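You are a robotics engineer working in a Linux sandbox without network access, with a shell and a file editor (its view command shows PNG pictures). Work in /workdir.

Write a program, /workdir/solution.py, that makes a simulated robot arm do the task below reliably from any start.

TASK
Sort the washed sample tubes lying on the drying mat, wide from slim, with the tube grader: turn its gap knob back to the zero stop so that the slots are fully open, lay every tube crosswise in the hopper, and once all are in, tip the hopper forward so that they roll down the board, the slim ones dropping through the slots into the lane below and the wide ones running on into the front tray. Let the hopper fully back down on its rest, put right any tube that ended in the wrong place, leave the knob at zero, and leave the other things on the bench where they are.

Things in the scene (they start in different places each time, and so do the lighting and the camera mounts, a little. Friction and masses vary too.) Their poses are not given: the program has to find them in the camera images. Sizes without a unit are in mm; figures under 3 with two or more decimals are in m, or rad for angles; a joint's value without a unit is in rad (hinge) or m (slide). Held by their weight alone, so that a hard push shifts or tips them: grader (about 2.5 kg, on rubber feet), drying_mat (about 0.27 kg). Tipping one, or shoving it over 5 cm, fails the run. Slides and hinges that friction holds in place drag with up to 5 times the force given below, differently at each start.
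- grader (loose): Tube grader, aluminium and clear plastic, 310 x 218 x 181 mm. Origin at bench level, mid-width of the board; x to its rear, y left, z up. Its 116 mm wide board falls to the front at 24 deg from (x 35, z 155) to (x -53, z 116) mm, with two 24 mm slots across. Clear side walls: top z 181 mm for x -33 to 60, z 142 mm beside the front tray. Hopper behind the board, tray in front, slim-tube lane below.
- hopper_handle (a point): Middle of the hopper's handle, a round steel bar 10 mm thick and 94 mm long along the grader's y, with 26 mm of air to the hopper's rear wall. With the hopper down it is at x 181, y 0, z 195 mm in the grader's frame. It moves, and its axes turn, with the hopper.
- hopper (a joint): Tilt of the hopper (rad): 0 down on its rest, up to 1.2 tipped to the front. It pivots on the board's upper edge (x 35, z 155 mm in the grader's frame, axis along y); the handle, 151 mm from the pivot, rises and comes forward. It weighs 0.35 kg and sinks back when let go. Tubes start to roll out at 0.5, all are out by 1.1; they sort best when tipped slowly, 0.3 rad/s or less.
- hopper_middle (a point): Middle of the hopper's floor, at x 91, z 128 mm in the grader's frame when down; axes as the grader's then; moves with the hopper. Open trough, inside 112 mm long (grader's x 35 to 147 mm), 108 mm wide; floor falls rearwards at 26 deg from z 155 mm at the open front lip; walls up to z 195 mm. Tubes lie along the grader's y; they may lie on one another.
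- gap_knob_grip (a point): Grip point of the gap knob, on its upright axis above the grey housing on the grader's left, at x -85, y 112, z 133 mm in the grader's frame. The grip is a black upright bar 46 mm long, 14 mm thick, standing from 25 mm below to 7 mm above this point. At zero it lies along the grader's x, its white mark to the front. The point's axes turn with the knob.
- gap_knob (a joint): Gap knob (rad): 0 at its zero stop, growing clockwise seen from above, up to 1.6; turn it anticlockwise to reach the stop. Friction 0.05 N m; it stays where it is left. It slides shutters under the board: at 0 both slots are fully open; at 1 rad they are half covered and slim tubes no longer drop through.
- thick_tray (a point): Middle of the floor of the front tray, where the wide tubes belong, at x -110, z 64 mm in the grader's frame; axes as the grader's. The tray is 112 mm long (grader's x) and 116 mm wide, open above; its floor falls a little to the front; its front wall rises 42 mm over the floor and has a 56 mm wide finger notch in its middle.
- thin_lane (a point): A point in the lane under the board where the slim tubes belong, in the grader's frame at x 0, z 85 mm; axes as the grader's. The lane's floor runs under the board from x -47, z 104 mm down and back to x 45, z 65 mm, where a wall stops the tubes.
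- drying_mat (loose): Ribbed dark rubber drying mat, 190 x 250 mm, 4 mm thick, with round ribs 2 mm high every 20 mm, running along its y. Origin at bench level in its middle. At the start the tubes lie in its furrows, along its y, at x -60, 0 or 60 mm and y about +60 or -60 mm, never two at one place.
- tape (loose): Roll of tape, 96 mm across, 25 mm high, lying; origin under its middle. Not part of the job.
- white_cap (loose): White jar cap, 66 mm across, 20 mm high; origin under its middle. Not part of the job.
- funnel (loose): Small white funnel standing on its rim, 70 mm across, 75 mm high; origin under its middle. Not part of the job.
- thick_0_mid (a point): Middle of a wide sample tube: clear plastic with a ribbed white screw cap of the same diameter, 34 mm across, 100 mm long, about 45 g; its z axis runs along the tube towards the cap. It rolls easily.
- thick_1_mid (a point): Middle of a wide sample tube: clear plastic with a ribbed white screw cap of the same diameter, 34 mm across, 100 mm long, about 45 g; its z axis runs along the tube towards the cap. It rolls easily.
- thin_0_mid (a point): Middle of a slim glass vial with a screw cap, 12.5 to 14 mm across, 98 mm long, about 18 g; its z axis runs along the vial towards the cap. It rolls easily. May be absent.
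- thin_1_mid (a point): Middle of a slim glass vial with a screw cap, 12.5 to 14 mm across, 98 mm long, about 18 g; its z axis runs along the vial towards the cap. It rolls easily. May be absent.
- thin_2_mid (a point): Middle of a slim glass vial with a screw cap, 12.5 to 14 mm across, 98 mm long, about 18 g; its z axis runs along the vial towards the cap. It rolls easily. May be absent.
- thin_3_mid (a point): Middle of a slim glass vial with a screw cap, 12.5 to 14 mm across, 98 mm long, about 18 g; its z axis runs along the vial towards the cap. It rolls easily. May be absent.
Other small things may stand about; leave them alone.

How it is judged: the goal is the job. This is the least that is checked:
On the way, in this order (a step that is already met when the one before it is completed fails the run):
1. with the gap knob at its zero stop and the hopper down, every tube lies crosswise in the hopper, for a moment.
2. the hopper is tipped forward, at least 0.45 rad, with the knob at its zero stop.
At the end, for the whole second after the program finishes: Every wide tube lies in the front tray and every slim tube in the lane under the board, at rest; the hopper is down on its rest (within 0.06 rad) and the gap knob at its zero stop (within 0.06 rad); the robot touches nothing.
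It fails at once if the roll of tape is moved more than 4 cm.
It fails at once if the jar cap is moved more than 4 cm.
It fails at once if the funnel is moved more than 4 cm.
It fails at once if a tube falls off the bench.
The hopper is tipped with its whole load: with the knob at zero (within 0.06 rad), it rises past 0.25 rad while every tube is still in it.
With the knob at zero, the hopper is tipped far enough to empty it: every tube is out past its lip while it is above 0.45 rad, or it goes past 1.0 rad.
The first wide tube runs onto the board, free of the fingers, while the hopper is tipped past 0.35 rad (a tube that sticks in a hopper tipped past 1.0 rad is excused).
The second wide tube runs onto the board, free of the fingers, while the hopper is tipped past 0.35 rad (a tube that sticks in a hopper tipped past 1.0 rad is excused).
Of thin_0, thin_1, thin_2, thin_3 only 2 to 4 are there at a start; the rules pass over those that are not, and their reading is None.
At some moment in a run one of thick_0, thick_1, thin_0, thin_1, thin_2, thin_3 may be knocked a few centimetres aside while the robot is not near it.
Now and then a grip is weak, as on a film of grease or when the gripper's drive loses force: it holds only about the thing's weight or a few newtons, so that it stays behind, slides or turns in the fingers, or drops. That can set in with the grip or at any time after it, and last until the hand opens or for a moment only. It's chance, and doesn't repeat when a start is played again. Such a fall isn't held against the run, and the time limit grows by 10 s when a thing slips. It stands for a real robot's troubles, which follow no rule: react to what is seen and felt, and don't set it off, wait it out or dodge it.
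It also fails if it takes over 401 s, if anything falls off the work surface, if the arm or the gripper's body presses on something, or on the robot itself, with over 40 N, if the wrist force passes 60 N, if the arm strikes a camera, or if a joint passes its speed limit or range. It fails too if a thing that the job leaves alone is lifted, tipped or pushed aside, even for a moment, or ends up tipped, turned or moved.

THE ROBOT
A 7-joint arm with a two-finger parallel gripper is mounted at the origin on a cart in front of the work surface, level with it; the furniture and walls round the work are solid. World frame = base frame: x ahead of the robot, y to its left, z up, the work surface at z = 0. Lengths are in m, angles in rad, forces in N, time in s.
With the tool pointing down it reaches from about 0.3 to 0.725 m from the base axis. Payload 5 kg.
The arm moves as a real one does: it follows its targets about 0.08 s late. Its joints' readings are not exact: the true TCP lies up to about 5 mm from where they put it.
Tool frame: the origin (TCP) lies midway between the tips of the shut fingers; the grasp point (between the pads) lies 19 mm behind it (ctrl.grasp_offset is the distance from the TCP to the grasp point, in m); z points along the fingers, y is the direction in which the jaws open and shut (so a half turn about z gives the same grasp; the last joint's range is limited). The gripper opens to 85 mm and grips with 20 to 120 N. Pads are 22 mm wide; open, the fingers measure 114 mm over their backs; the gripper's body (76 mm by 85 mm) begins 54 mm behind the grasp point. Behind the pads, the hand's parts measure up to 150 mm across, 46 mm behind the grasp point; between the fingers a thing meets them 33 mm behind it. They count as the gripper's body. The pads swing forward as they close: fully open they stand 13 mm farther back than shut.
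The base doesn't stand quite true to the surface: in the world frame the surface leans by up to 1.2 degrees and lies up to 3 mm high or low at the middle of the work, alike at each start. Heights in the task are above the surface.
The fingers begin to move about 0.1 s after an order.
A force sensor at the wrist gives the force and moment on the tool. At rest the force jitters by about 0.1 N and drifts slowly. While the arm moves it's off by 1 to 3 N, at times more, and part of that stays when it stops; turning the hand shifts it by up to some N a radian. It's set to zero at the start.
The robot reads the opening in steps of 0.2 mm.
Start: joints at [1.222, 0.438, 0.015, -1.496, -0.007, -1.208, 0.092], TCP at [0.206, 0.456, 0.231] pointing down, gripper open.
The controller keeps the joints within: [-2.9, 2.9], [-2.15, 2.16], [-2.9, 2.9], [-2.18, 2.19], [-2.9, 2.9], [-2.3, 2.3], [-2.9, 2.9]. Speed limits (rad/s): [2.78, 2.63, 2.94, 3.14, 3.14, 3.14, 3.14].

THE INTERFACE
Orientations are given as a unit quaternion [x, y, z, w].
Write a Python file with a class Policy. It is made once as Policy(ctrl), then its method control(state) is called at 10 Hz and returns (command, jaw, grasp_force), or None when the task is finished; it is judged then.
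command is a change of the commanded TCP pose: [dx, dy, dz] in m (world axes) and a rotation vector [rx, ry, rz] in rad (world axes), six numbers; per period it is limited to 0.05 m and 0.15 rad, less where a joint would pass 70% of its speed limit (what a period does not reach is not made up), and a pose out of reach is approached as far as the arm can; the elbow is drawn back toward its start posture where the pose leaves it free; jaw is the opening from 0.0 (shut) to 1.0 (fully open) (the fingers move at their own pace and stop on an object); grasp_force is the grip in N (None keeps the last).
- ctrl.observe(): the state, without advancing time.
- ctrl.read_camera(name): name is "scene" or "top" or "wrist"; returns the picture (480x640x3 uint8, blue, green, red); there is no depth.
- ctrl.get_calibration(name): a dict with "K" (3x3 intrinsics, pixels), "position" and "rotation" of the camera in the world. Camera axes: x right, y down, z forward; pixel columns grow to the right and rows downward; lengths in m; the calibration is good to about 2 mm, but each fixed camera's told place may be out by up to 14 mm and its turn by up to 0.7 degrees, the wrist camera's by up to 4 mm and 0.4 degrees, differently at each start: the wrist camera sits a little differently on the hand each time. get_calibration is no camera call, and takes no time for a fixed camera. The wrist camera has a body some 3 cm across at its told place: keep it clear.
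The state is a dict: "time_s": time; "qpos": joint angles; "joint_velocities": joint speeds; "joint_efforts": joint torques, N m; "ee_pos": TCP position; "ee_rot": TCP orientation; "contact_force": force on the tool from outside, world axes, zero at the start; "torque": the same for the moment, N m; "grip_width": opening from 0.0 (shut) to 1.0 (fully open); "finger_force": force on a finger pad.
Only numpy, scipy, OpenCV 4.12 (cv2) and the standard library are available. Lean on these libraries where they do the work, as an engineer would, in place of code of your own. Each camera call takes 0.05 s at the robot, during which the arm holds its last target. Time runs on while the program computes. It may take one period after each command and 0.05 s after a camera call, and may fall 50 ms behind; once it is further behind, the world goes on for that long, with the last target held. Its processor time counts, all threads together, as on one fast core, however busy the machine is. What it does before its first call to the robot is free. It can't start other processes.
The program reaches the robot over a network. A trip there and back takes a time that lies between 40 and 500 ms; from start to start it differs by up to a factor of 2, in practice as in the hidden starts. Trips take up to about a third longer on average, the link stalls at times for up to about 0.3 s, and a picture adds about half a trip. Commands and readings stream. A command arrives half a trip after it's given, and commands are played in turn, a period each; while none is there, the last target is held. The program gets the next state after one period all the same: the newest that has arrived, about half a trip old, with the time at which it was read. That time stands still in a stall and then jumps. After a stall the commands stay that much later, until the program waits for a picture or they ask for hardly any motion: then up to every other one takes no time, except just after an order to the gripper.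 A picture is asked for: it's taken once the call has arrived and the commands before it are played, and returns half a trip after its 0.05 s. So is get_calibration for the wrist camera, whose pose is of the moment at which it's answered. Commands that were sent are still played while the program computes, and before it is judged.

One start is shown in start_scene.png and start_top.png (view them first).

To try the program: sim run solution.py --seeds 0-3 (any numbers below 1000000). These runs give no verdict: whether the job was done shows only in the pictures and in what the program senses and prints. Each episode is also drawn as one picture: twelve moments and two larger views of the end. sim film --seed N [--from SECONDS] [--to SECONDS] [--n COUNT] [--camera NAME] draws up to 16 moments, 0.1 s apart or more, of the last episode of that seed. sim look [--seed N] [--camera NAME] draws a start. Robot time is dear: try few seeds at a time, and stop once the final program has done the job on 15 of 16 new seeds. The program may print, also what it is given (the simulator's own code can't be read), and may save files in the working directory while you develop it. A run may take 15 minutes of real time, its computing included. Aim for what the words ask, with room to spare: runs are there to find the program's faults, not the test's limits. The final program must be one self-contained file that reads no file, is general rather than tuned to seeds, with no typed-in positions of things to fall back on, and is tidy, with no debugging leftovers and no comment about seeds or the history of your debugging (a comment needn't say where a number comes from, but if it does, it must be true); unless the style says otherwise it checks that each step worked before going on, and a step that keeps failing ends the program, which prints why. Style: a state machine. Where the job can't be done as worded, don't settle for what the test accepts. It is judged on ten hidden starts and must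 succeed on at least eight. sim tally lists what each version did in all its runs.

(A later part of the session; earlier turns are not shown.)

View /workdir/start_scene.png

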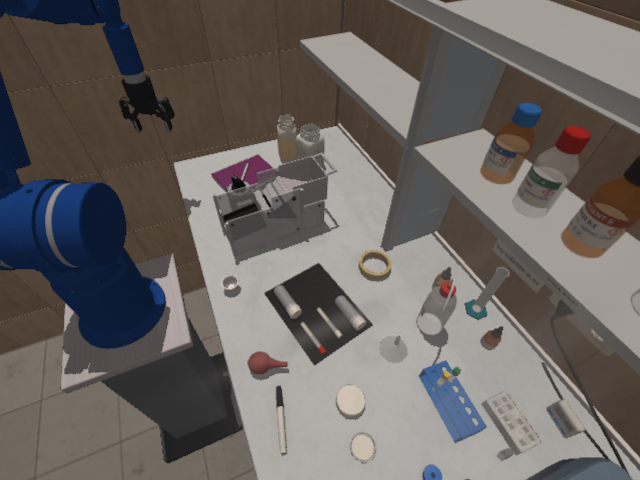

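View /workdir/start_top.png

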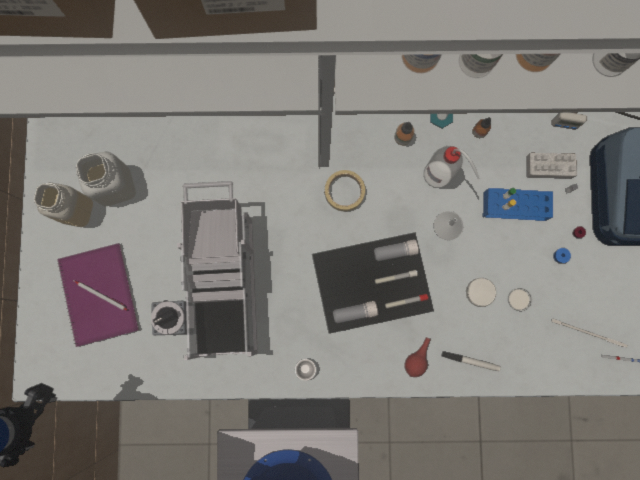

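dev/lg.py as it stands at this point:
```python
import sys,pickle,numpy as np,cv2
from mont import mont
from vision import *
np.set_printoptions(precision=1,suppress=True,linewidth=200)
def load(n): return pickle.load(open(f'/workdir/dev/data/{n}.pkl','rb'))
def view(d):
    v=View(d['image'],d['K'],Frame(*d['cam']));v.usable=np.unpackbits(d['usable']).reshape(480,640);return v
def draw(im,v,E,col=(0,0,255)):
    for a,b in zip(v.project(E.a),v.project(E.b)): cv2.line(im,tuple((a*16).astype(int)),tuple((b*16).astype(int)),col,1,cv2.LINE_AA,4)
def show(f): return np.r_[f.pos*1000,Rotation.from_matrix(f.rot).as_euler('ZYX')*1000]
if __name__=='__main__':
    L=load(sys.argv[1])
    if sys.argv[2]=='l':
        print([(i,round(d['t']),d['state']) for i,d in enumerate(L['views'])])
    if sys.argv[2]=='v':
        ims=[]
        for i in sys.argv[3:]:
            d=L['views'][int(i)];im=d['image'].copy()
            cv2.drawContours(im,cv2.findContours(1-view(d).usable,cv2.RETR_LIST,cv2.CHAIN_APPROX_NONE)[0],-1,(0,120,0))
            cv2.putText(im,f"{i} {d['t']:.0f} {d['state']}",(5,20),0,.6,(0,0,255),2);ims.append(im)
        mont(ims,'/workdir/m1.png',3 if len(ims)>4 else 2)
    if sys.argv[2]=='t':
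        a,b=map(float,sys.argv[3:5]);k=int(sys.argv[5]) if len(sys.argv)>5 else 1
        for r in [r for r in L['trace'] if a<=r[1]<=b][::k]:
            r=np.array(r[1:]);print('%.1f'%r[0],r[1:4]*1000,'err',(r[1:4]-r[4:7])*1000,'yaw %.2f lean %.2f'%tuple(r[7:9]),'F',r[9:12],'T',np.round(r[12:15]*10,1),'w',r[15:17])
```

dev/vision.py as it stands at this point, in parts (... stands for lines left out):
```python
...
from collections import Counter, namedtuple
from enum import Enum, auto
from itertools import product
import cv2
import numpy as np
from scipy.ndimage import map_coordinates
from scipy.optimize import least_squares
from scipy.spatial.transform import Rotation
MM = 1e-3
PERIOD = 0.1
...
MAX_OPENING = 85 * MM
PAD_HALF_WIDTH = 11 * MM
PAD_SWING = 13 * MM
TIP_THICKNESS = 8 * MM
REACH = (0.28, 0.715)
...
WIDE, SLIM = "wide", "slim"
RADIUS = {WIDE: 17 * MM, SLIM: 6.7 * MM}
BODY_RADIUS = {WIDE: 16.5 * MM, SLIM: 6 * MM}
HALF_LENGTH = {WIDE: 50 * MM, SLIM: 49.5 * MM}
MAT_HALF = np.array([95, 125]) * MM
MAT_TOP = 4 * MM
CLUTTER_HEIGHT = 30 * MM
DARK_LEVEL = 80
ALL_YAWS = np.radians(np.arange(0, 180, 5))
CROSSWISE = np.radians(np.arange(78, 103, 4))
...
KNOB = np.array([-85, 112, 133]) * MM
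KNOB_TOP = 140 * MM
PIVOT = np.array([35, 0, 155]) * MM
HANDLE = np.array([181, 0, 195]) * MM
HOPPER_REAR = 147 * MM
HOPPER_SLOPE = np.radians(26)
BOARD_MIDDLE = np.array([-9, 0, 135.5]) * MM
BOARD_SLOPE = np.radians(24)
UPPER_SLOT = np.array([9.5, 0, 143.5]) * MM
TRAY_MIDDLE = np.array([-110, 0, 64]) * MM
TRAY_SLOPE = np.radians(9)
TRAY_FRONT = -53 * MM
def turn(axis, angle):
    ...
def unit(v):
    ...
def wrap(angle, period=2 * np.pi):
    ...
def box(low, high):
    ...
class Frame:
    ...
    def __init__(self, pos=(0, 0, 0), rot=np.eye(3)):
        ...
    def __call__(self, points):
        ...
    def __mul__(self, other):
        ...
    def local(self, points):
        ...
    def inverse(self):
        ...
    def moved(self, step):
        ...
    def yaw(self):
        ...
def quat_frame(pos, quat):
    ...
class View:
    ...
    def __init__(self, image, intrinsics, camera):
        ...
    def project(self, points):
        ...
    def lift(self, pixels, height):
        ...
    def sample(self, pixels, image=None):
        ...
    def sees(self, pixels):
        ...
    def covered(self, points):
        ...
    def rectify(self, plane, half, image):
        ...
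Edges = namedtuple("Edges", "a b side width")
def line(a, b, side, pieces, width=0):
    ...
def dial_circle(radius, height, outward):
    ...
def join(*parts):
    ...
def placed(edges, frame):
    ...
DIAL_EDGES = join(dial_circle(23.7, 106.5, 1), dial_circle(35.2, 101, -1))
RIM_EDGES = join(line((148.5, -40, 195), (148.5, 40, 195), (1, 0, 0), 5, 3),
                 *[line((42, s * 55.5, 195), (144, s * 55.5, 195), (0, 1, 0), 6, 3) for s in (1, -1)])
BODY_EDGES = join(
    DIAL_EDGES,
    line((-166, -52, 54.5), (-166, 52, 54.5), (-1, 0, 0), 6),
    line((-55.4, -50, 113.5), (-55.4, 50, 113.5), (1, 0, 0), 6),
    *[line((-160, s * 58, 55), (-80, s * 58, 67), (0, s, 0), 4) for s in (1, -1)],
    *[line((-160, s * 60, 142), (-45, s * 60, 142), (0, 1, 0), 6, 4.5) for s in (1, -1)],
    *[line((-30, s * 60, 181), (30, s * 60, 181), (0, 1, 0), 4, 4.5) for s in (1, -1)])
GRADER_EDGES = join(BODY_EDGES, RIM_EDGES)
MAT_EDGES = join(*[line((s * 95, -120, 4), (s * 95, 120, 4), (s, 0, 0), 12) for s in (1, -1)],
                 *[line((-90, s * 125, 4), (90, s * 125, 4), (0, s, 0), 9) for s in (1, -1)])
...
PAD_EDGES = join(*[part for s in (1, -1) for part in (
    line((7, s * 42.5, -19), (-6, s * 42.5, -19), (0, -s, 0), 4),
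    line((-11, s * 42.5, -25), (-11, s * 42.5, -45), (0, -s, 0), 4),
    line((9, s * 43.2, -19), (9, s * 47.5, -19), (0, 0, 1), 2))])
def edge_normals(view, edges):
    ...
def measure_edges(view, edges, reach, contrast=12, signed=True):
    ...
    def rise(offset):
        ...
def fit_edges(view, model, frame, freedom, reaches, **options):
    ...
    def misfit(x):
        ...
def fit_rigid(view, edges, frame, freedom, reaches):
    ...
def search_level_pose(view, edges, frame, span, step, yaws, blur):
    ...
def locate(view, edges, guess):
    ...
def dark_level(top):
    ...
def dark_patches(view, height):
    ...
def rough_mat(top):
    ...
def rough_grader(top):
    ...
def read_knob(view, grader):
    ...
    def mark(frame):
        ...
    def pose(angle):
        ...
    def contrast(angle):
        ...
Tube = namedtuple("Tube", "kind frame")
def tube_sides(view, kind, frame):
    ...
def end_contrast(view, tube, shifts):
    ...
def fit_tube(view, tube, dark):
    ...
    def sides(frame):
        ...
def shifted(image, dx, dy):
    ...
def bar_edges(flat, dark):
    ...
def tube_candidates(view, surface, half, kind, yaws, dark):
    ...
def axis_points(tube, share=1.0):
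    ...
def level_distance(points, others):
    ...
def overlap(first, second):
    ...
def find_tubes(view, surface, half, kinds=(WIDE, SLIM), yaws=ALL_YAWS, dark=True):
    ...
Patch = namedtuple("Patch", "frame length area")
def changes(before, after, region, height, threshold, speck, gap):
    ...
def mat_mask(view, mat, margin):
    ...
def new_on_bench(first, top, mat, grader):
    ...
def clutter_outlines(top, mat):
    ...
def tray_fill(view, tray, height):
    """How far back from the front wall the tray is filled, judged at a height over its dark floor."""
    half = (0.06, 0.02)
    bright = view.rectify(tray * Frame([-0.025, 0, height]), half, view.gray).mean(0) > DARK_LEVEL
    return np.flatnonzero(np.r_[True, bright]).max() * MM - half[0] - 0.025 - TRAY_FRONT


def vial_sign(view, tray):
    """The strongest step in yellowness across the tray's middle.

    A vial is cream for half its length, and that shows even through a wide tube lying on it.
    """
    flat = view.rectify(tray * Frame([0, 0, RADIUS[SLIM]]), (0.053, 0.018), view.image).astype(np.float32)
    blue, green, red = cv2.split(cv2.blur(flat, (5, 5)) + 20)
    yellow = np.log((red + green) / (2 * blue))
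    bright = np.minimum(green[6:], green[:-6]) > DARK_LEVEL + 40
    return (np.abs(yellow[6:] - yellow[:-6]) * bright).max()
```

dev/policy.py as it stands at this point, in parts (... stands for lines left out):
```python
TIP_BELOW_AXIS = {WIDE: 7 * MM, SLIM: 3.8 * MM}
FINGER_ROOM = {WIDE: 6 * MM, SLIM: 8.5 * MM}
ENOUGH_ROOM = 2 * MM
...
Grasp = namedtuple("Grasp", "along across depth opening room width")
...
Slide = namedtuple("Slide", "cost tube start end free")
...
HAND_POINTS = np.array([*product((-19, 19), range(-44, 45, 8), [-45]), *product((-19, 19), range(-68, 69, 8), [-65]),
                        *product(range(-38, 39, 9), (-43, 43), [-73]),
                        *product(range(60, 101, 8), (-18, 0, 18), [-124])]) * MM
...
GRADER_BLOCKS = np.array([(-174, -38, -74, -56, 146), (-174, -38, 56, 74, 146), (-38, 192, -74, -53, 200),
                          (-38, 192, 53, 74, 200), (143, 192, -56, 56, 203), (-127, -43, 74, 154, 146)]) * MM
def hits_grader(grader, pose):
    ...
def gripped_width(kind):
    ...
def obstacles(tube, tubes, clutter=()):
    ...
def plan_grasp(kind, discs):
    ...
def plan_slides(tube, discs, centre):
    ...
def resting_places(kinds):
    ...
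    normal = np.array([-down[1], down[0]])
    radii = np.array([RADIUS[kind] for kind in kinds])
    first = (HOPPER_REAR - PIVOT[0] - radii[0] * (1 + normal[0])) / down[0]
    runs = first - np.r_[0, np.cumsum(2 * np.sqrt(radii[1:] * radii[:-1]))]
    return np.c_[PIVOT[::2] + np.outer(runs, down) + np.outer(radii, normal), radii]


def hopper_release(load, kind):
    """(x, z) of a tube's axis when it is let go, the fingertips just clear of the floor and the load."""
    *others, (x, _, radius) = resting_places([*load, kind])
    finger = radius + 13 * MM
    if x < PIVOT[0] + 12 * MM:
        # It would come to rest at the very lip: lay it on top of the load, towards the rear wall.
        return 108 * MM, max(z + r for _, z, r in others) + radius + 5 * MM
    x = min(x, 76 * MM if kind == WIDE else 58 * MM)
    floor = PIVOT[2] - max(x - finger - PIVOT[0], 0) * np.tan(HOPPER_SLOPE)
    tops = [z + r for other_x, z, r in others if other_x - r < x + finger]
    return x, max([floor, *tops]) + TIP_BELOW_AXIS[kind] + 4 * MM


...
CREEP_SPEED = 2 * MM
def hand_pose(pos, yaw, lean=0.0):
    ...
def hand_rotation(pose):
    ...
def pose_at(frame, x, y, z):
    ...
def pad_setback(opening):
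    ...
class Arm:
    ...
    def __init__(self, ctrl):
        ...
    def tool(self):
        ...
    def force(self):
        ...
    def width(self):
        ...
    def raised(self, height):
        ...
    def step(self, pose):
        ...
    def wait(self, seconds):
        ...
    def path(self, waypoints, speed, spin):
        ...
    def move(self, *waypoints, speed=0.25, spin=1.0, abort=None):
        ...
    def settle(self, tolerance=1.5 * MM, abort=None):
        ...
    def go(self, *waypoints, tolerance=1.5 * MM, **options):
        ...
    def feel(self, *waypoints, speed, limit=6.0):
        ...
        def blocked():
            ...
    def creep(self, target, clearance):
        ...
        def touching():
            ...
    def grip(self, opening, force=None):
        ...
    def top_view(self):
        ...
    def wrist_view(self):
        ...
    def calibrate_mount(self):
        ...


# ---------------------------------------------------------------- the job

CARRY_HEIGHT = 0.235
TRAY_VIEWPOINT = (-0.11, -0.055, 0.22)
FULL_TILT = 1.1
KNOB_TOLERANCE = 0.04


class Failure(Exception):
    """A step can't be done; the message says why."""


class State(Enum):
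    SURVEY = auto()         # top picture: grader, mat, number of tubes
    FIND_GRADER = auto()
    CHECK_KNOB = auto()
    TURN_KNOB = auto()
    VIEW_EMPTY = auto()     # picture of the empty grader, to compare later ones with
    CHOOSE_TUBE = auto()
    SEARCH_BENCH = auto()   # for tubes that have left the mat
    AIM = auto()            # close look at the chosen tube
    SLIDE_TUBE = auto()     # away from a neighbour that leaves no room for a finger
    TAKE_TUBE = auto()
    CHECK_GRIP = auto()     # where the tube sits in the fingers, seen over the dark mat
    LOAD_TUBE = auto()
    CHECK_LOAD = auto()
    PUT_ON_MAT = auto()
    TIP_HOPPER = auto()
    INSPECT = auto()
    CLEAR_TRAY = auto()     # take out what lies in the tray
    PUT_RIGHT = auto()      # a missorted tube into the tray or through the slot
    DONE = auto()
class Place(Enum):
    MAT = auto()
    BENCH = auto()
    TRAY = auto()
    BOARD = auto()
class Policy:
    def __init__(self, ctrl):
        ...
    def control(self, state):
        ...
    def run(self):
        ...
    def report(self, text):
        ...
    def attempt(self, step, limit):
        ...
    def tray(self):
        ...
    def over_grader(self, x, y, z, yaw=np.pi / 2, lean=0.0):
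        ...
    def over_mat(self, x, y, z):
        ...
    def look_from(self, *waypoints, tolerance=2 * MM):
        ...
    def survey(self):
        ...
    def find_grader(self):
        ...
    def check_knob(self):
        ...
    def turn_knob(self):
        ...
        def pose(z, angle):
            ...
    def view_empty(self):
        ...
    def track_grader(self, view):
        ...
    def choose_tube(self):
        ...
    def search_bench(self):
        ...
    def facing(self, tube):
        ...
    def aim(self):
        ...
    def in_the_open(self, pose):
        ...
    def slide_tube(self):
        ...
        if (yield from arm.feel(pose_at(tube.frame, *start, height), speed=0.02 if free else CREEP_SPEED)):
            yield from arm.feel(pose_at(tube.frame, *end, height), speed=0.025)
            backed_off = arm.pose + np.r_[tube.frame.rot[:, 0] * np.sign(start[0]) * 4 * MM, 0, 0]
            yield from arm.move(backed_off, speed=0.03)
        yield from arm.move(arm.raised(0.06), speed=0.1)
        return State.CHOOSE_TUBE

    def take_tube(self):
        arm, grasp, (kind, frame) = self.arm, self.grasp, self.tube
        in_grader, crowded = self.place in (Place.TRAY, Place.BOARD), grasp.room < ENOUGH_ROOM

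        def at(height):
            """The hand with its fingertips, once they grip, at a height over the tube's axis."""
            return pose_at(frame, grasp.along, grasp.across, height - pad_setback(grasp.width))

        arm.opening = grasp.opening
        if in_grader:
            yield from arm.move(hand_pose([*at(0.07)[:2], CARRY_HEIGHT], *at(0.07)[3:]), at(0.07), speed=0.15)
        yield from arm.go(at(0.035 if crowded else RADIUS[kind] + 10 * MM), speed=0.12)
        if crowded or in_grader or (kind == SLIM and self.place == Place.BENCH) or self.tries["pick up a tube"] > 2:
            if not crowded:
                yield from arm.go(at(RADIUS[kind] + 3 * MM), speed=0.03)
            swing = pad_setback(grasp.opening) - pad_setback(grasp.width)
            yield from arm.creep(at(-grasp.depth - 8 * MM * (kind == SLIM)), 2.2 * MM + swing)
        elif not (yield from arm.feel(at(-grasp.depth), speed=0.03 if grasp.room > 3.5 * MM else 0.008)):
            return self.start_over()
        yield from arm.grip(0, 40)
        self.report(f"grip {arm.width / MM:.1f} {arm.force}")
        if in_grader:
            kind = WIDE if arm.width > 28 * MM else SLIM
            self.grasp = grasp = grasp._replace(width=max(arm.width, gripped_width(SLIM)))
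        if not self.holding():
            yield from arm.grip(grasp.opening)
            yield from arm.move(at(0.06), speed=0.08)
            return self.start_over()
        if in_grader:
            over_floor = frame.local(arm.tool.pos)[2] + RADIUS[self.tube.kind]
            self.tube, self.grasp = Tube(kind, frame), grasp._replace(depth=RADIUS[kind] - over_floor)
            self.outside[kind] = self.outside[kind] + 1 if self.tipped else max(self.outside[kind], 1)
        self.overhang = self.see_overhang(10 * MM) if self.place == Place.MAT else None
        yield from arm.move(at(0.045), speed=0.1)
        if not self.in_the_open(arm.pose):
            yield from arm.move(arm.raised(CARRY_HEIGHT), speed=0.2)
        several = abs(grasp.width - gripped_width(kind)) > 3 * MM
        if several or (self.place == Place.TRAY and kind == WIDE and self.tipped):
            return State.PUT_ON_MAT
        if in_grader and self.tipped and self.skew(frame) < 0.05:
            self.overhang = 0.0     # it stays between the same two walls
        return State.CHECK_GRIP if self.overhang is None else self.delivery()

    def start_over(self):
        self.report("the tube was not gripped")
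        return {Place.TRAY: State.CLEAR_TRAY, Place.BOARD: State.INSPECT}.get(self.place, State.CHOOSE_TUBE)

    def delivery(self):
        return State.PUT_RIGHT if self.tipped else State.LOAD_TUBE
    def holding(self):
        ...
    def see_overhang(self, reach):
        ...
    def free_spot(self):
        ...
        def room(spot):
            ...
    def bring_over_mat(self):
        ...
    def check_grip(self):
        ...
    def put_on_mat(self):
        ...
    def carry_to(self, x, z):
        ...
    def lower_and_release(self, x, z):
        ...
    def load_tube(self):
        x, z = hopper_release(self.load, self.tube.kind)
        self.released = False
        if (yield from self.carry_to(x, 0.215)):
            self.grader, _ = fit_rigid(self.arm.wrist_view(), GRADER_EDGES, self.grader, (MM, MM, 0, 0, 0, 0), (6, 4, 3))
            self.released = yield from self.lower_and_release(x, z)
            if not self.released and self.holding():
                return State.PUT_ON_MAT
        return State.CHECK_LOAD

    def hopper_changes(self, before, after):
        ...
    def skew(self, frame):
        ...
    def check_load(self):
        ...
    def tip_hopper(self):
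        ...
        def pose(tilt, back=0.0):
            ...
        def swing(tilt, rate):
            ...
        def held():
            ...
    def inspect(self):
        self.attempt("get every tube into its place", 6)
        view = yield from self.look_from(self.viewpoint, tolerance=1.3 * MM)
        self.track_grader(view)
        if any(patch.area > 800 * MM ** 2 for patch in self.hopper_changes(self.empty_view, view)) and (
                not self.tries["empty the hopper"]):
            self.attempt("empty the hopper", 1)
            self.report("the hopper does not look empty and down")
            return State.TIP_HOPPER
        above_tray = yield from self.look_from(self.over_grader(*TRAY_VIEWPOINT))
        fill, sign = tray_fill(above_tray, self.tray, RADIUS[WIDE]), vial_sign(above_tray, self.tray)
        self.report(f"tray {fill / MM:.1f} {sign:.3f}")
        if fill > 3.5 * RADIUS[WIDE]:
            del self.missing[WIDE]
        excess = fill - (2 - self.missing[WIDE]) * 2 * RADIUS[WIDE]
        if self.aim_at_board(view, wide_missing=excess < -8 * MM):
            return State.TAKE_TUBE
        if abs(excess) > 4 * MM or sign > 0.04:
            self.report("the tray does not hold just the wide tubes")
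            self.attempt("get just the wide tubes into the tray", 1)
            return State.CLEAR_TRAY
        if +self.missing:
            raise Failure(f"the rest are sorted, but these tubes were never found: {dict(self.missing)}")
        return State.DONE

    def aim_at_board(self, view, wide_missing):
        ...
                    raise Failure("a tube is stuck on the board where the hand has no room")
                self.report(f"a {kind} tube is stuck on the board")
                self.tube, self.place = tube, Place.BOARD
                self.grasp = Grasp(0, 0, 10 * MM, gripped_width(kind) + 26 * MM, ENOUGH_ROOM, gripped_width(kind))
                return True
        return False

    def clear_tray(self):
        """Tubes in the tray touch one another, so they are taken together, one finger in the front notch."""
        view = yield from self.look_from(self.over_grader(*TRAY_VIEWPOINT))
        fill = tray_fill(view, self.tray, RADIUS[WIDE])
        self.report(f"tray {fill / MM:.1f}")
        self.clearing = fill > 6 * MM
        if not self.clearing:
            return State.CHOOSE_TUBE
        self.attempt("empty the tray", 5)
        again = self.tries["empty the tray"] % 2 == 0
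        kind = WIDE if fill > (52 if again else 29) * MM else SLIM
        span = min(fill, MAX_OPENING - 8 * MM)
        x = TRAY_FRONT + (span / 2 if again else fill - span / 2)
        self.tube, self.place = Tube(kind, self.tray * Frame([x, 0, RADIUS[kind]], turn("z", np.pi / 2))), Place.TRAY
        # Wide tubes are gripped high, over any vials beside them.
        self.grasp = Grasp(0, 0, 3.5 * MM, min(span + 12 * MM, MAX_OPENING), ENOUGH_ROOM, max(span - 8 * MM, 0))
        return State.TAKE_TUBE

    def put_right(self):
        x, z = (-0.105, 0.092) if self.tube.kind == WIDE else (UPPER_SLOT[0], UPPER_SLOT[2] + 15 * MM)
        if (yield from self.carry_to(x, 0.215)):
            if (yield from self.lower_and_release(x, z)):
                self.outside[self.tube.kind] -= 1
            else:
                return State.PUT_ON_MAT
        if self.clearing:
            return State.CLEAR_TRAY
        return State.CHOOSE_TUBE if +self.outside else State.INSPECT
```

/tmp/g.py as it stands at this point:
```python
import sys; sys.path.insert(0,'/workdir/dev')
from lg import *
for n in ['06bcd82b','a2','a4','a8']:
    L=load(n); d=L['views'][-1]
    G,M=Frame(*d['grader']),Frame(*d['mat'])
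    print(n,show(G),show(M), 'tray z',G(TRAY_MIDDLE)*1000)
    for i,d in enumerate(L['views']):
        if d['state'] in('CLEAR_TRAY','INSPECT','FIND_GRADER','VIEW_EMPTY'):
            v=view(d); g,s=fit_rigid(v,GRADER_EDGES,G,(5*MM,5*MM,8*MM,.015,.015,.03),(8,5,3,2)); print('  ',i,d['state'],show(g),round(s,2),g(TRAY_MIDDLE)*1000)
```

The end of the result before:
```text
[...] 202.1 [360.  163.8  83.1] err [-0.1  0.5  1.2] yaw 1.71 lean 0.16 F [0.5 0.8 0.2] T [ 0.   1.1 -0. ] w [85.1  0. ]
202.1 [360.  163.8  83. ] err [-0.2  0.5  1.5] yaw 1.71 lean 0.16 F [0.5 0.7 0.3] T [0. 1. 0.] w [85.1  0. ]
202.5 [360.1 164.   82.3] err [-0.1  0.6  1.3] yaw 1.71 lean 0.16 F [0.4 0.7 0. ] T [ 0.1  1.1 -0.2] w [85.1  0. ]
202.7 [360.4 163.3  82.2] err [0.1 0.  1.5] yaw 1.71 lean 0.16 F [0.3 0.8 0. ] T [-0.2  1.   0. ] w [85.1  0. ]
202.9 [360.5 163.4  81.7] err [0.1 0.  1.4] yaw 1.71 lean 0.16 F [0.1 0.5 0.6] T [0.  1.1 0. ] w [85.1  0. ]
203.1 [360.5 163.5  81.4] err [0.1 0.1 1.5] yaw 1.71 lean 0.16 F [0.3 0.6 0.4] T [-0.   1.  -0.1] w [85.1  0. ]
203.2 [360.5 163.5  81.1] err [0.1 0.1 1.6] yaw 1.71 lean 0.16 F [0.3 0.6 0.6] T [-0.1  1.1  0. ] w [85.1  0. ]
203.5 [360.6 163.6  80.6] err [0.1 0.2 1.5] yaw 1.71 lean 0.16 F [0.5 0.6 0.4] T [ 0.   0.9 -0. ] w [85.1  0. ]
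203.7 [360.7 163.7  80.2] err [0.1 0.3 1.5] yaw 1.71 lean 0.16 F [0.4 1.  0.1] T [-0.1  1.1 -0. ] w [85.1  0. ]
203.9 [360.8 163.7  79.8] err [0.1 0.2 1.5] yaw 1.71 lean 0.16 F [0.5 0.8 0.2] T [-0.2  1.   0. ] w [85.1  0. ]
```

```bash
cd /workdir; sim film --seed 1 --from 203.5 --n 12 --camera wrist
```

View /workdir/pics/part_9_1.png

```text
picture: /workdir/pics/part_9_1.png
```

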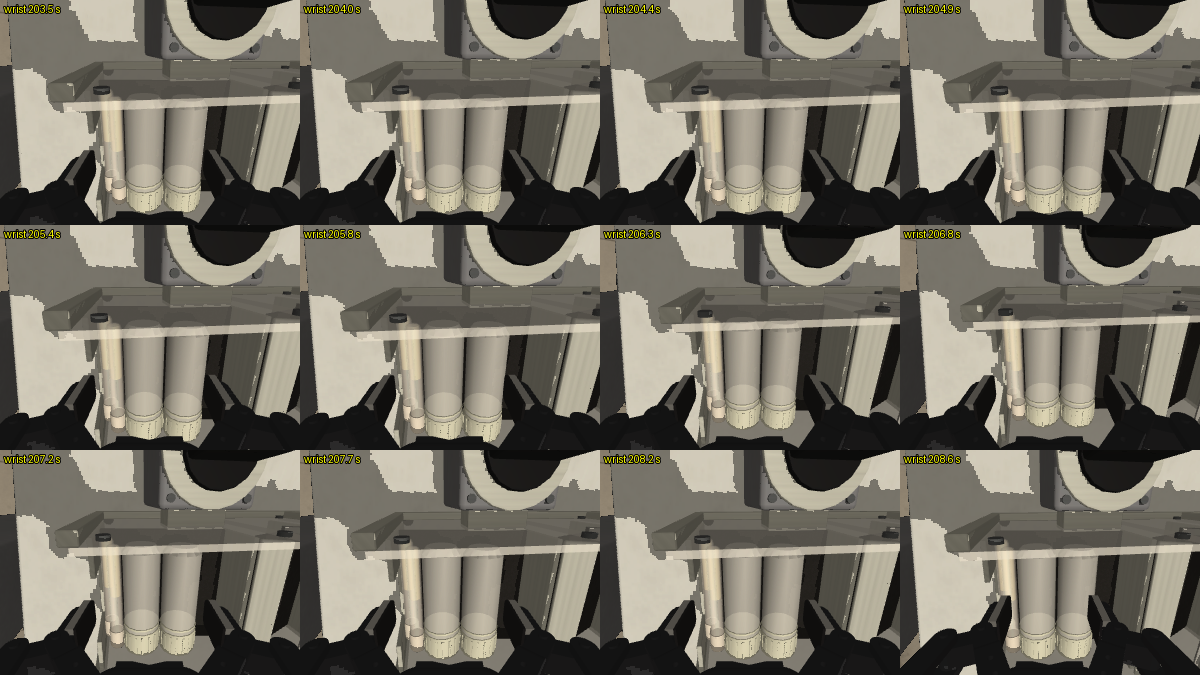

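```bash
cd /workdir/dev; cp policy.py policy_v1.py; cp vision.py vision_v1.py; cat > /tmp/e.py <<'E'
import re
p=open('policy.py').read(); v=open('vision.py').read()
def rep(s,a,b):
    assert s.count(a)==1,(s.count(a),a); return s.replace(a,b)
v=rep(v,'''    """The strongest step in yellowness across the tray's middle.
''','''    """The strongest step in yellowness across the tray's middle, and how far behind the front wall it is.
''')
v=rep(v,'''    return (np.abs(yellow[6:] - yellow[:-6]) * bright).max()''','''    steps = (np.abs(yellow[6:] - yellow[:-6]) * bright).max(0)
    return steps.max(), steps.argmax() * MM''')
v=rep(v,"(0.053, 0.018)","(-TRAY_FRONT, 0.018)")
a=p.index("    def take_tube(self):"); b=p.index("    def start_over(self):")
p=p[:a]+'''    def at_tube(self, height):
        """The hand placed so that its fingertips, once they grip, are at a height over the tube's axis."""
        return pose_at(self.tube.frame, self.grasp.along, self.grasp.across, height - pad_setback(self.grasp.width))

    def close_on_tube(self):
        """Lower the open fingers round the tube and close them; False if they didn't get down or hold nothing."""
        arm, grasp, kind = self.arm, self.grasp, self.tube.kind
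        crowded = grasp.room < ENOUGH_ROOM
        yield from arm.go(self.at_tube(0.035 if crowded else RADIUS[kind] + 10 * MM), speed=0.12)
        routine = self.place == Place.MAT or (self.place, kind) == (Place.BENCH, WIDE)
        if routine and not crowded and self.tries["pick up a tube"] <= 2:
            if not (yield from arm.feel(self.at_tube(-grasp.depth), speed=0.03 if grasp.room > 3.5 * MM else 0.008)):
                return False
            yield from arm.grip(0, 40)
            return self.holding()
        # A fingertip may meet something hard, so the depth is found by touch.
        if not crowded:
            yield from arm.go(self.at_tube(RADIUS[kind] + 3 * MM), speed=0.03)
        swing = pad_setback(grasp.opening) - pad_setback(grasp.width)
        yield from arm.creep(self.at_tube(-12 * MM), 1.5 * MM + swing)
        depth = -self.tube.frame.local(arm.pose[:3])[2] - pad_setback(grasp.width)
        if depth < -MM:
            return False    # closing on the tube's shoulders would wedge the hand upwards
        yield from arm.grip(0, 20)
        if self.place in (Place.TRAY, Place.BOARD):
            # Here the fingers tell best what has been caught.
            self.tube = self.tube._replace(kind=WIDE if arm.width > 28 * MM else SLIM)
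            depth += RADIUS[self.tube.kind] - RADIUS[kind]
            grasp = grasp._replace(width=max(arm.width, gripped_width(SLIM)))
        self.grasp = grasp._replace(depth=depth)
        return self.holding()

    def take_tube(self):
        arm, in_grader = self.arm, self.place in (Place.TRAY, Place.BOARD)
        arm.opening = self.grasp.opening
        if in_grader:
            above = self.at_tube(0.07)
            yield from arm.move(hand_pose([*above[:2], CARRY_HEIGHT], *above[3:]), above, speed=0.15)
        if not (yield from self.close_on_tube()):
            yield from arm.grip(self.grasp.opening)
            yield from arm.move(self.at_tube(0.06), speed=0.08)
            return self.start_over()
        kind, frame = self.tube
        self.overhang = self.see_overhang(10 * MM) if self.place == Place.MAT else None
        if in_grader:
            yield from arm.go(self.at_tube(0.015), speed=0.02)
        yield from arm.move(self.at_tube(0.045), speed=0.1)
        if not self.in_the_open(arm.pose):
            yield from arm.move(arm.raised(CARRY_HEIGHT), speed=0.2)
        if not self.holding():
            return self.start_over()
        if in_grader:
            self.outside[kind] = self.outside[kind] + 1 if self.tipped else max(self.outside[kind], 1)
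        several = abs(self.grasp.width - gripped_width(kind)) > 3 * MM
        if several or (self.place == Place.TRAY and kind == WIDE and self.tipped):
            return State.PUT_ON_MAT
        if in_grader and self.tipped and self.skew(frame) < 0.05:
            self.overhang = 0.0     # it stays between the same two walls
        return State.CHECK_GRIP if self.overhang is None else self.delivery()

'''+p[b:]
a=p.index("    def clear_tray(self):"); b=p.index("    def put_right(self):")
p=p[:a]+'''    def clear_tray(self):
        """Tubes in the tray touch one another, so those of one size are taken together, the wide ones first."""
        view = yield from self.look_from(self.over_grader(*TRAY_VIEWPOINT))
        fill, (sign, vial) = tray_fill(view, self.tray, RADIUS[WIDE]), vial_sign(view, self.tray)
        self.report(f"tray {fill / MM:.1f} {sign:.3f} {vial / MM}")
        self.clearing = fill > 6 * MM
        if not self.clearing:
            return State.CHOOSE_TUBE
        self.attempt("empty the tray", 5)
        wide = 2 if fill > 66 * MM else 1 if fill > 31 * MM else 0
        kind = WIDE if wide else SLIM
        span = wide * 2 * RADIUS[WIDE] or fill
        start = fill - span
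        if sign > VIAL_SIGN and wide and vial > 0.35 * fill:
            start, span = 0, span if vial > 0.65 * fill else min(fill, MAX_OPENING - 7 * MM)
        middle = [TRAY_FRONT + start + span / 2 + MM, 0, RADIUS[kind]]
        self.tube, self.place = Tube(kind, self.tray * Frame(middle, turn("z", np.pi / 2))), Place.TRAY
        self.grasp = Grasp(0, 0, TIP_BELOW_AXIS[kind], span + 7 * MM, ENOUGH_ROOM, span - 2 * MM)
        return State.TAKE_TUBE

'''+p[b:]
p=rep(p,"fill, sign = tray_fill(above_tray, self.tray, RADIUS[WIDE]), vial_sign(above_tray, self.tray)","fill, (sign, _) = tray_fill(above_tray, self.tray, RADIUS[WIDE]), vial_sign(above_tray, self.tray)")
p=rep(p,"sign > 0.04:","sign > VIAL_SIGN:")
p=rep(p,"KNOB_TOLERANCE = 0.04\n","KNOB_TOLERANCE = 0.04\nVIAL_SIGN = 0.04\n")
open('policy.py','w').write(p); open('vision.py','w').write(v)
E
python3 /tmp/e.py; cat > /tmp/g.py <<'E'
import sys; sys.path.insert(0,'/workdir/dev')
from lg import *
for n in ['06bcd82b','a8','nk1']:
    L=load(n)
    for i,d in enumerate(L['views']):
        if d['state'] in('CLEAR_TRAY','INSPECT'):
            G=Frame(*d['grader']); T=G*Frame(TRAY_MIDDLE,turn('y',-TRAY_SLOPE)); v=view(d)
            print(n,i,tray_fill(v,T,RADIUS[WIDE]),vial_sign(v,T))
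E
python3 /tmp/g.py
```

```text
06bcd82b 28 0.089 (np.float32(0.072427906), np.float64(0.001))
06bcd82b 29 0.08700000000000001 (np.float32(0.07547609), np.float64(0.014))
06bcd82b 30 0.08700000000000001 (np.float32(0.073047884), np.float64(0.003))
06bcd82b 32 0.08600000000000001 (np.float32(0.068646364), np.float64(0.0))
a8 36 0.069 (np.float32(0.041036338), np.float64(0.106))
a8 37 0.068 (np.float32(0.008888988), np.float64(0.055))
nk1 28 0.076 (np.float32(0.036079437), np.float64(0.034))
nk1 29 0.074 (np.float32(0.07141112), np.float64(0.036000000000000004))
```

```bash
cd /workdir/dev; cat > /tmp/e.py <<'E'
p=open('policy.py').read(); v=open('vision.py').read()
def rep(s,a,b):
    assert s.count(a)==1,(s.count(a),a); return s.replace(a,b)
v=rep(v,"def vial_sign(view, tray):","def vial_sign(view, tray, fill):")
v=rep(v,"* bright).max(0)\n","* bright).max(0)[:max(round(fill / MM), 0) + 1]\n")
v=rep(v,"across the tray's middle, and how far behind the front wall it is.","along the tubes in the tray, and its distance from the front wall.")
p=rep(p,"        fill, (sign, _) = tray_fill(above_tray, self.tray, RADIUS[WIDE]), vial_sign(above_tray, self.tray)\n","        fill = tray_fill(above_tray, self.tray, RADIUS[WIDE])\n        sign, _ = vial_sign(above_tray, self.tray, fill)\n")
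p=rep(p,"        fill, (sign, vial) = tray_fill(view, self.tray, RADIUS[WIDE]), vial_sign(view, self.tray)\n","        fill = tray_fill(view, self.tray, RADIUS[WIDE])\n        sign, vial = vial_sign(view, self.tray, fill)\n")
p=rep(p,"def hopper_release(load, kind):","def hopper_release(load, kind, depth):")
p=rep(p,"max([floor, *tops]) + TIP_BELOW_AXIS[kind] + 4 * MM","max([floor, *tops]) + depth + 4 * MM")
p=rep(p,"hopper_release(self.load, self.tube.kind)","hopper_release(self.load, self.tube.kind, self.grasp.depth)")
p=rep(p,"(-0.105, 0.092)","(-0.097, 0.092)")
open('policy.py','w').write(p); open('vision.py','w').write(v)
E
python3 /tmp/e.py; cat vision.py policy.py tail.py > run.py; cat run.py noknob.py > run2.py; cd ..; (sim run dev/run2.py --seeds 1 > /tmp/o2.txt 2>&1 &) ; sim run dev/run.py --seeds 20-22; sleep 60; cat /tmp/o2.txt
```

```text
seed 20: ran (214.75 s, 5.86 s of it while the program computed)
  peaks (forces smoothed over 0.04 s; joint_speed as a share of its limit): {'wrist_N': 29.5, 'joint_speed': 0.39}
  printed:
       0.2 s  2 wide and 4 slim tubes
       9.6 s  knob at 0.78 rad
       9.6 s  TURN_KNOB
    log b4070161
      21.3 s  knob at -0.01 rad
      25.8 s  track [1.13 2.21 0.  ] 2 0.71
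      28.8 s  mat [('slim', array([-1., 53.])), ('slim', array([-62.,  58.])), ('slim', array([ 59., -67.])), ('wide', array([60., 60.])), ('slim', array([-62., -67.])), ('wide', array([ -1., -61.]))]
      31.8 s  aim [0.25 0.14 0.  ] [ 0.  0.  7. 45.  6. 32.]
      37.0 s  overhang -0.7 0.71
      47.5 s  tray fill -1 hopper [(3181, 100, 0.0)]
      50.6 s  mat [('slim', array([-1., 52.])), ('slim', array([-61.,  57.])), ('slim', array([ 59., -67.])), ('slim', array([-62., -67.])), ('wide', array([ -1., -62.]))]
      53.4 s  aim [ 1.   -0.51 -0.  ] [ 0.  0.  7. 45.  6. 32.]
      58.8 s  overhang -2.2 0.77
      69.8 s  tray fill -1 hopper [(2825, 103, 0.03)]
      72.7 s  mat [('slim', array([-1., 54.])), ('slim', array([-62.,  57.])), ('slim', array([ 59., -67.])), ('slim', array([-61., -67.]))]
      75.3 s  aim [-1.75  0.3  -0.  ] [ 0.   0.   3.8 29.   8.5 11. ]
      80.4 s  overhang 0.5 1.24
      91.4 s  tray fill -2 hopper [(1415, 103, 0.03)]
      94.2 s  mat [('slim', array([-61.,  58.])), ('slim', array([ 59., -67.])), ('slim', array([-61., -67.]))]
      97.3 s  aim [-0.25 -0.12 -0.  ] [ 0.   0.   3.8 29.   8.5 11. ]
     102.1 s  overhang 0.5 1.22
     112.5 s  tray fill -2 hopper [(1110, 100, 0.06)]
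     115.5 s  mat [('slim', array([ 60., -67.])), ('slim', array([-61., -67.]))]
     118.3 s  aim [-0.51  0.41 -0.  ] [ 0.   0.   3.8 29.   8.5 11. ]
     123.2 s  overhang 0.3 1.28
     133.8 s  tray fill -2 hopper [(1187, 103, 0.02)]
     136.8 s  mat [('slim', array([-61., -67.]))]
     139.6 s  aim [ 0.29 -1.96 -0.  ] [ 0.   0.   3.8 29.   8.5 11. ]
     144.2 s  overhang -1.2 1.27
     154.4 s  tray fill -1 hopper [(1071, 96, 0.01), (76, 14, 1.57), (65, 12, 1.53)]
     157.8 s  mat []
     157.8 s  TIP_HOPPER
     181.5 s  give [5.38 0.29 1.48] tilt 0.019
     182.6 s  INSPECT
     185.1 s  track [ 8.43 -2.02  0.  ] 8 0.69
     185.1 s  tray fill 55 hopper [(2498, 132, 1.29), (66, 9, 1.56)]
     185.1 s  the hopper does not look empty and down
     185.1 s  TIP_HOPPER
     207.2 s  give [1.74 2.12 0.48] tilt 0.019
     208.3 s  INSPECT
     210.8 s  track [ 4.39 -0.25 -0.  ] 5 0.67
     210.8 s  tray fill 56 hopper [(4541, 127, 1.57)]
     213.2 s  tray 65.0 0.009
     213.2 s  done: the tubes are sorted
    log b4070161
seed 21: ran (216.63 s, 5.21 s of it while the program computed)
  peaks (forces smoothed over 0.04 s; joint_speed as a share of its limit): {'wrist_N': 24.63, 'joint_speed': 0.38}
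  printed:
       0.2 s  2 wide and 4 slim tubes
      11.5 s  knob at 0.62 rad
      11.5 s  TURN_KNOB
    log 550dbb34
      23.8 s  knob at 0.01 rad
      28.8 s  track [ 0.31 -0.42  0.  ] 4 0.65
      31.9 s  mat [('slim', array([ 61., -66.])), ('slim', array([-0., 57.])), ('slim', array([-61., -66.])), ('slim', array([-61.,  63.])), ('wide', array([61., 59.])), ('wide', array([  1., -61.]))]
      35.1 s  aim [-1.23  1.65 -0.  ] [ 0.  0.  7. 45.  6. 32.]
      41.1 s  overhang -0.5 0.86
      52.6 s  tray fill -1 hopper [(3602, 100, 0.01)]
      56.0 s  mat [('slim', array([-0., 57.])), ('slim', array([ 63., -65.])), ('slim', array([-61.,  63.])), ('slim', array([-61., -65.]))]
      59.3 s  aim [-1.51  0.67  0.  ] [ 0.   0.   3.8 29.   8.5 11. ]
      64.9 s  overhang -2.0 1.47
      76.0 s  tray fill -2 hopper [(1395, 98, 0.01), (138, 35, 0.05), (19, 5, 0.13)]
      79.4 s  mat [('slim', array([ 63., -66.])), ('slim', array([-61., -66.])), ('slim', array([-61.,  63.]))]
      82.6 s  aim [-0.25  0.25 -0.  ] [ 0.   0.   3.8 29.   8.5 11. ]
      88.0 s  overhang -2.2 1.41
      99.4 s  tray fill -2 hopper [(1306, 99, 0.04)]
     102.7 s  mat [('slim', array([-61., -66.])), ('slim', array([-61.,  63.]))]
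     106.1 s  aim [-2.75 -0.37 -0.  ] [ 0.   0.   3.8 29.   8.5 11. ]
     111.3 s  overhang 1.3 1.46
     123.1 s  tray fill -1 hopper [(1230, 97, 0.04)]
     126.3 s  mat [('slim', array([-61.,  63.]))]
     129.5 s  aim [-1.76  0.36 -0.  ] [ 0.   0.   3.8 29.   8.5 11. ]
     135.0 s  overhang -2.0 1.51
     146.4 s  tray fill -2 hopper [(964, 100, 0.0)]
     149.6 s  mat []
     149.6 s  SEARCH_BENCH
     158.6 s  not found within reach on the bench: {'wide': 1}
     158.6 s  TIP_HOPPER
     181.3 s  give [ 8.19 -0.17  2.24] tilt 0.019
     182.4 s  INSPECT
     185.3 s  track [14.99 -2.69  0.  ] 13 0.67
     185.3 s  tray fill 23 hopper [(5719, 128, 1.57), (289, 51, 0.52), (28, 8, 1.55)]
     185.3 s  the hopper does not look empty and down
     185.3 s  TIP_HOPPER
     208.3 s  give [ 0.25 -0.3   0.07] tilt 0.019
     209.5 s  INSPECT
     212.3 s  track [ 2.74 -0.88 -0.  ] 4 0.65
     212.3 s  tray fill 23 hopper [(6256, 128, 1.56), (318, 52, 0.52), (25, 6, 1.56)]
     215.0 s  tray 33.0 0.006
     215.0 s  giving up in INSPECT: the rest are sorted, but these tubes were never found: {'wide': 1}
    log 550dbb34
seed 22: ran (195.62 s, 5.52 s of it while the program computed)
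  peaks (forces smoothed over 0.04 s; joint_speed as a share of its limit): {'wrist_N': 21.8, 'joint_speed': 0.39}
  printed:
       0.2 s  2 wide and 2 slim tubes
      10.3 s  knob at 1.08 rad
      10.3 s  TURN_KNOB
    log b5048e25
      23.1 s  knob at 0.02 rad
      27.7 s  track [0.17 0.44 0.  ] -6 0.69
      30.7 s  mat [('slim', array([61., 59.])), ('slim', array([  1., -65.])), ('wide', array([-60.,  60.])), ('wide', array([-61., -64.]))]
      33.9 s  aim [-1.5  -0.08  0.  ] [ 0.  0.  7. 45.  6. 32.]
      39.5 s  overhang -1.7 1.24
      50.9 s  tray fill -2 hopper [(3614, 98, 0.01)]
      54.1 s  mat [('slim', array([61., 59.])), ('slim', array([  1., -65.])), ('wide', array([-61., -64.]))]
      57.3 s  aim [ 0.78 -1.32  0.  ] [ 0.  0.  7. 45.  6. 32.]
      63.0 s  overhang -3.7 1.21
      70.0 s  the tube caught on the way down
      70.6 s  PUT_ON_MAT
      83.5 s  mat [('slim', array([  1., -65.])), ('slim', array([60., 59.])), ('wide', array([-60.,  62.]))]
      86.6 s  aim [-1.5   0.02 -0.  ] [ 0.  0.  7. 45.  6. 32.]
      92.1 s  overhang -1.7 1.15
     103.3 s  tray fill -1 hopper [(3724, 105, 0.02)]
     106.3 s  mat [('slim', array([  1., -65.])), ('slim', array([61., 59.]))]
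     109.3 s  aim [-3.49  0.45 -0.  ] [ 0.   0.   3.8 29.   8.5 11. ]
     114.8 s  overhang 0.0 1.64
     115.5 s  the tube was not gripped
     119.2 s  mat [('slim', array([60., 57.])), ('slim', array([ -0., -65.]))]
     122.2 s  aim [-1.    0.98 -0.  ] [ 0.   0.   3.8 29.   8.5 11. ]
     127.5 s  overhang 0.0 1.50
     138.2 s  tray fill -2 hopper [(1329, 100, 0.02)]
     141.2 s  mat [('slim', array([  0., -65.]))]
     144.4 s  aim [-3.75  0.17  0.  ] [ 0.   0.   3.8 29.   8.5 11. ]
     149.5 s  overhang 0.0 1.61
     160.8 s  tray fill -2 hopper [(1306, 101, 0.04)]
     163.9 s  mat []
     163.9 s  TIP_HOPPER
     187.7 s  give [-0.77  0.28 -0.21] tilt 0.019
     188.8 s  INSPECT
     191.4 s  track [ 1.35  0.73 -0.  ] 6 0.63
     191.4 s  tray fill 58 hopper [(107, 23, 0.17), (58, 14, 0.09), (57, 15, 1.44)]
     194.0 s  tray 67.0 0.007
     194.0 s  done: the tubes are sorted
    log b5048e25
seed 20 drawn, picture: /workdir/pics/film_23_20.png
seed 21 drawn, picture: /workdir/pics/film_23_21.png
seed 22 drawn, picture: /workdir/pics/film_23_22.png
3 run
seed 1: stopped at 214.38 s: the force at the wrist passed 60 N (214.38 s, 4.08 s of it while the program computed)
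  peaks (forces smoothed over 0.04 s; joint_speed as a share of its limit): {'wrist_N': 61.59, 'joint_speed': 0.38}
  printed:
       0.2 s  2 wide and 2 slim tubes
       7.9 s  track [ 0.55 -0.    0.  ] -1 0.60
      11.2 s  mat [('slim', array([-0., 57.])), ('slim', array([  1., -65.])), ('wide', array([-61.,  53.])), ('wide', array([ 60., -57.]))]
    log 06bcd82b
      14.5 s  aim [-1.24 -1.86  0.  ] [ 0.  0.  7. 45.  6. 32.]
      20.7 s  overhang -1.2 0.66
      31.8 s  tray fill -2 hopper [(3577, 99, 0.0), (21, 6, 0.06)]
      35.0 s  mat [('slim', array([-0., 57.])), ('slim', array([  1., -65.])), ('wide', array([ 61., -57.]))]
      38.1 s  aim [-2.   -0.11  0.  ] [ 0.  0.  7. 45.  6. 32.]
      43.7 s  overhang 0.8 0.71
      55.7 s  tray fill -2 hopper [(3670, 107, 0.02)]
      59.0 s  mat [('slim', array([  1., -65.])), ('slim', array([-59.,  90.]))]
      62.0 s  aim [-0.01 -0.32  0.  ] [ 0.   0.   3.8 29.   8.5 11. ]
      67.1 s  overhang -2.0 1.22
      79.1 s  tray fill -2 hopper [(1314, 103, 0.02)]
      82.4 s  mat [('slim', array([-59.,  91.]))]
      85.4 s  aim [-1.27  0.6  -0.  ] [ 0.   0.   3.8 29.   8.5 11. ]
      90.8 s  overhang -10.0 0.00
      91.4 s  CHECK_GRIP
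      93.6 s  overhang -0.2 1.20
     104.5 s  tray fill -2 hopper [(1302, 103, 0.0)]
     107.7 s  mat []
     107.7 s  TIP_HOPPER
     132.0 s  give [-0.37  0.05 -0.1 ] tilt 0.019
     136.9 s  knob at 1.15 rad
     136.9 s  TURN_KNOB
     150.2 s  knob at -0.00 rad
     155.1 s  track [2.2  2.03 0.  ] 2 0.63
     155.1 s  INSPECT
     156.5 s  track [-0.41 -0.05 -0.  ] 0 0.63
     156.5 s  tray fill 77 hopper []
     159.0 s  tray 84.0 0.072
     159.0 s  the tray does not hold just the wide tubes
     159.0 s  CLEAR_TRAY
     160.5 s  tray 85.0 0.075 4.0
     188.1 s  the tube was not gripped
     188.1 s  CLEAR_TRAY
     190.7 s  tray 88.0 0.071 16.0
seed 1 drawn, picture: /workdir/pics/film_20_1.png
1 run
```

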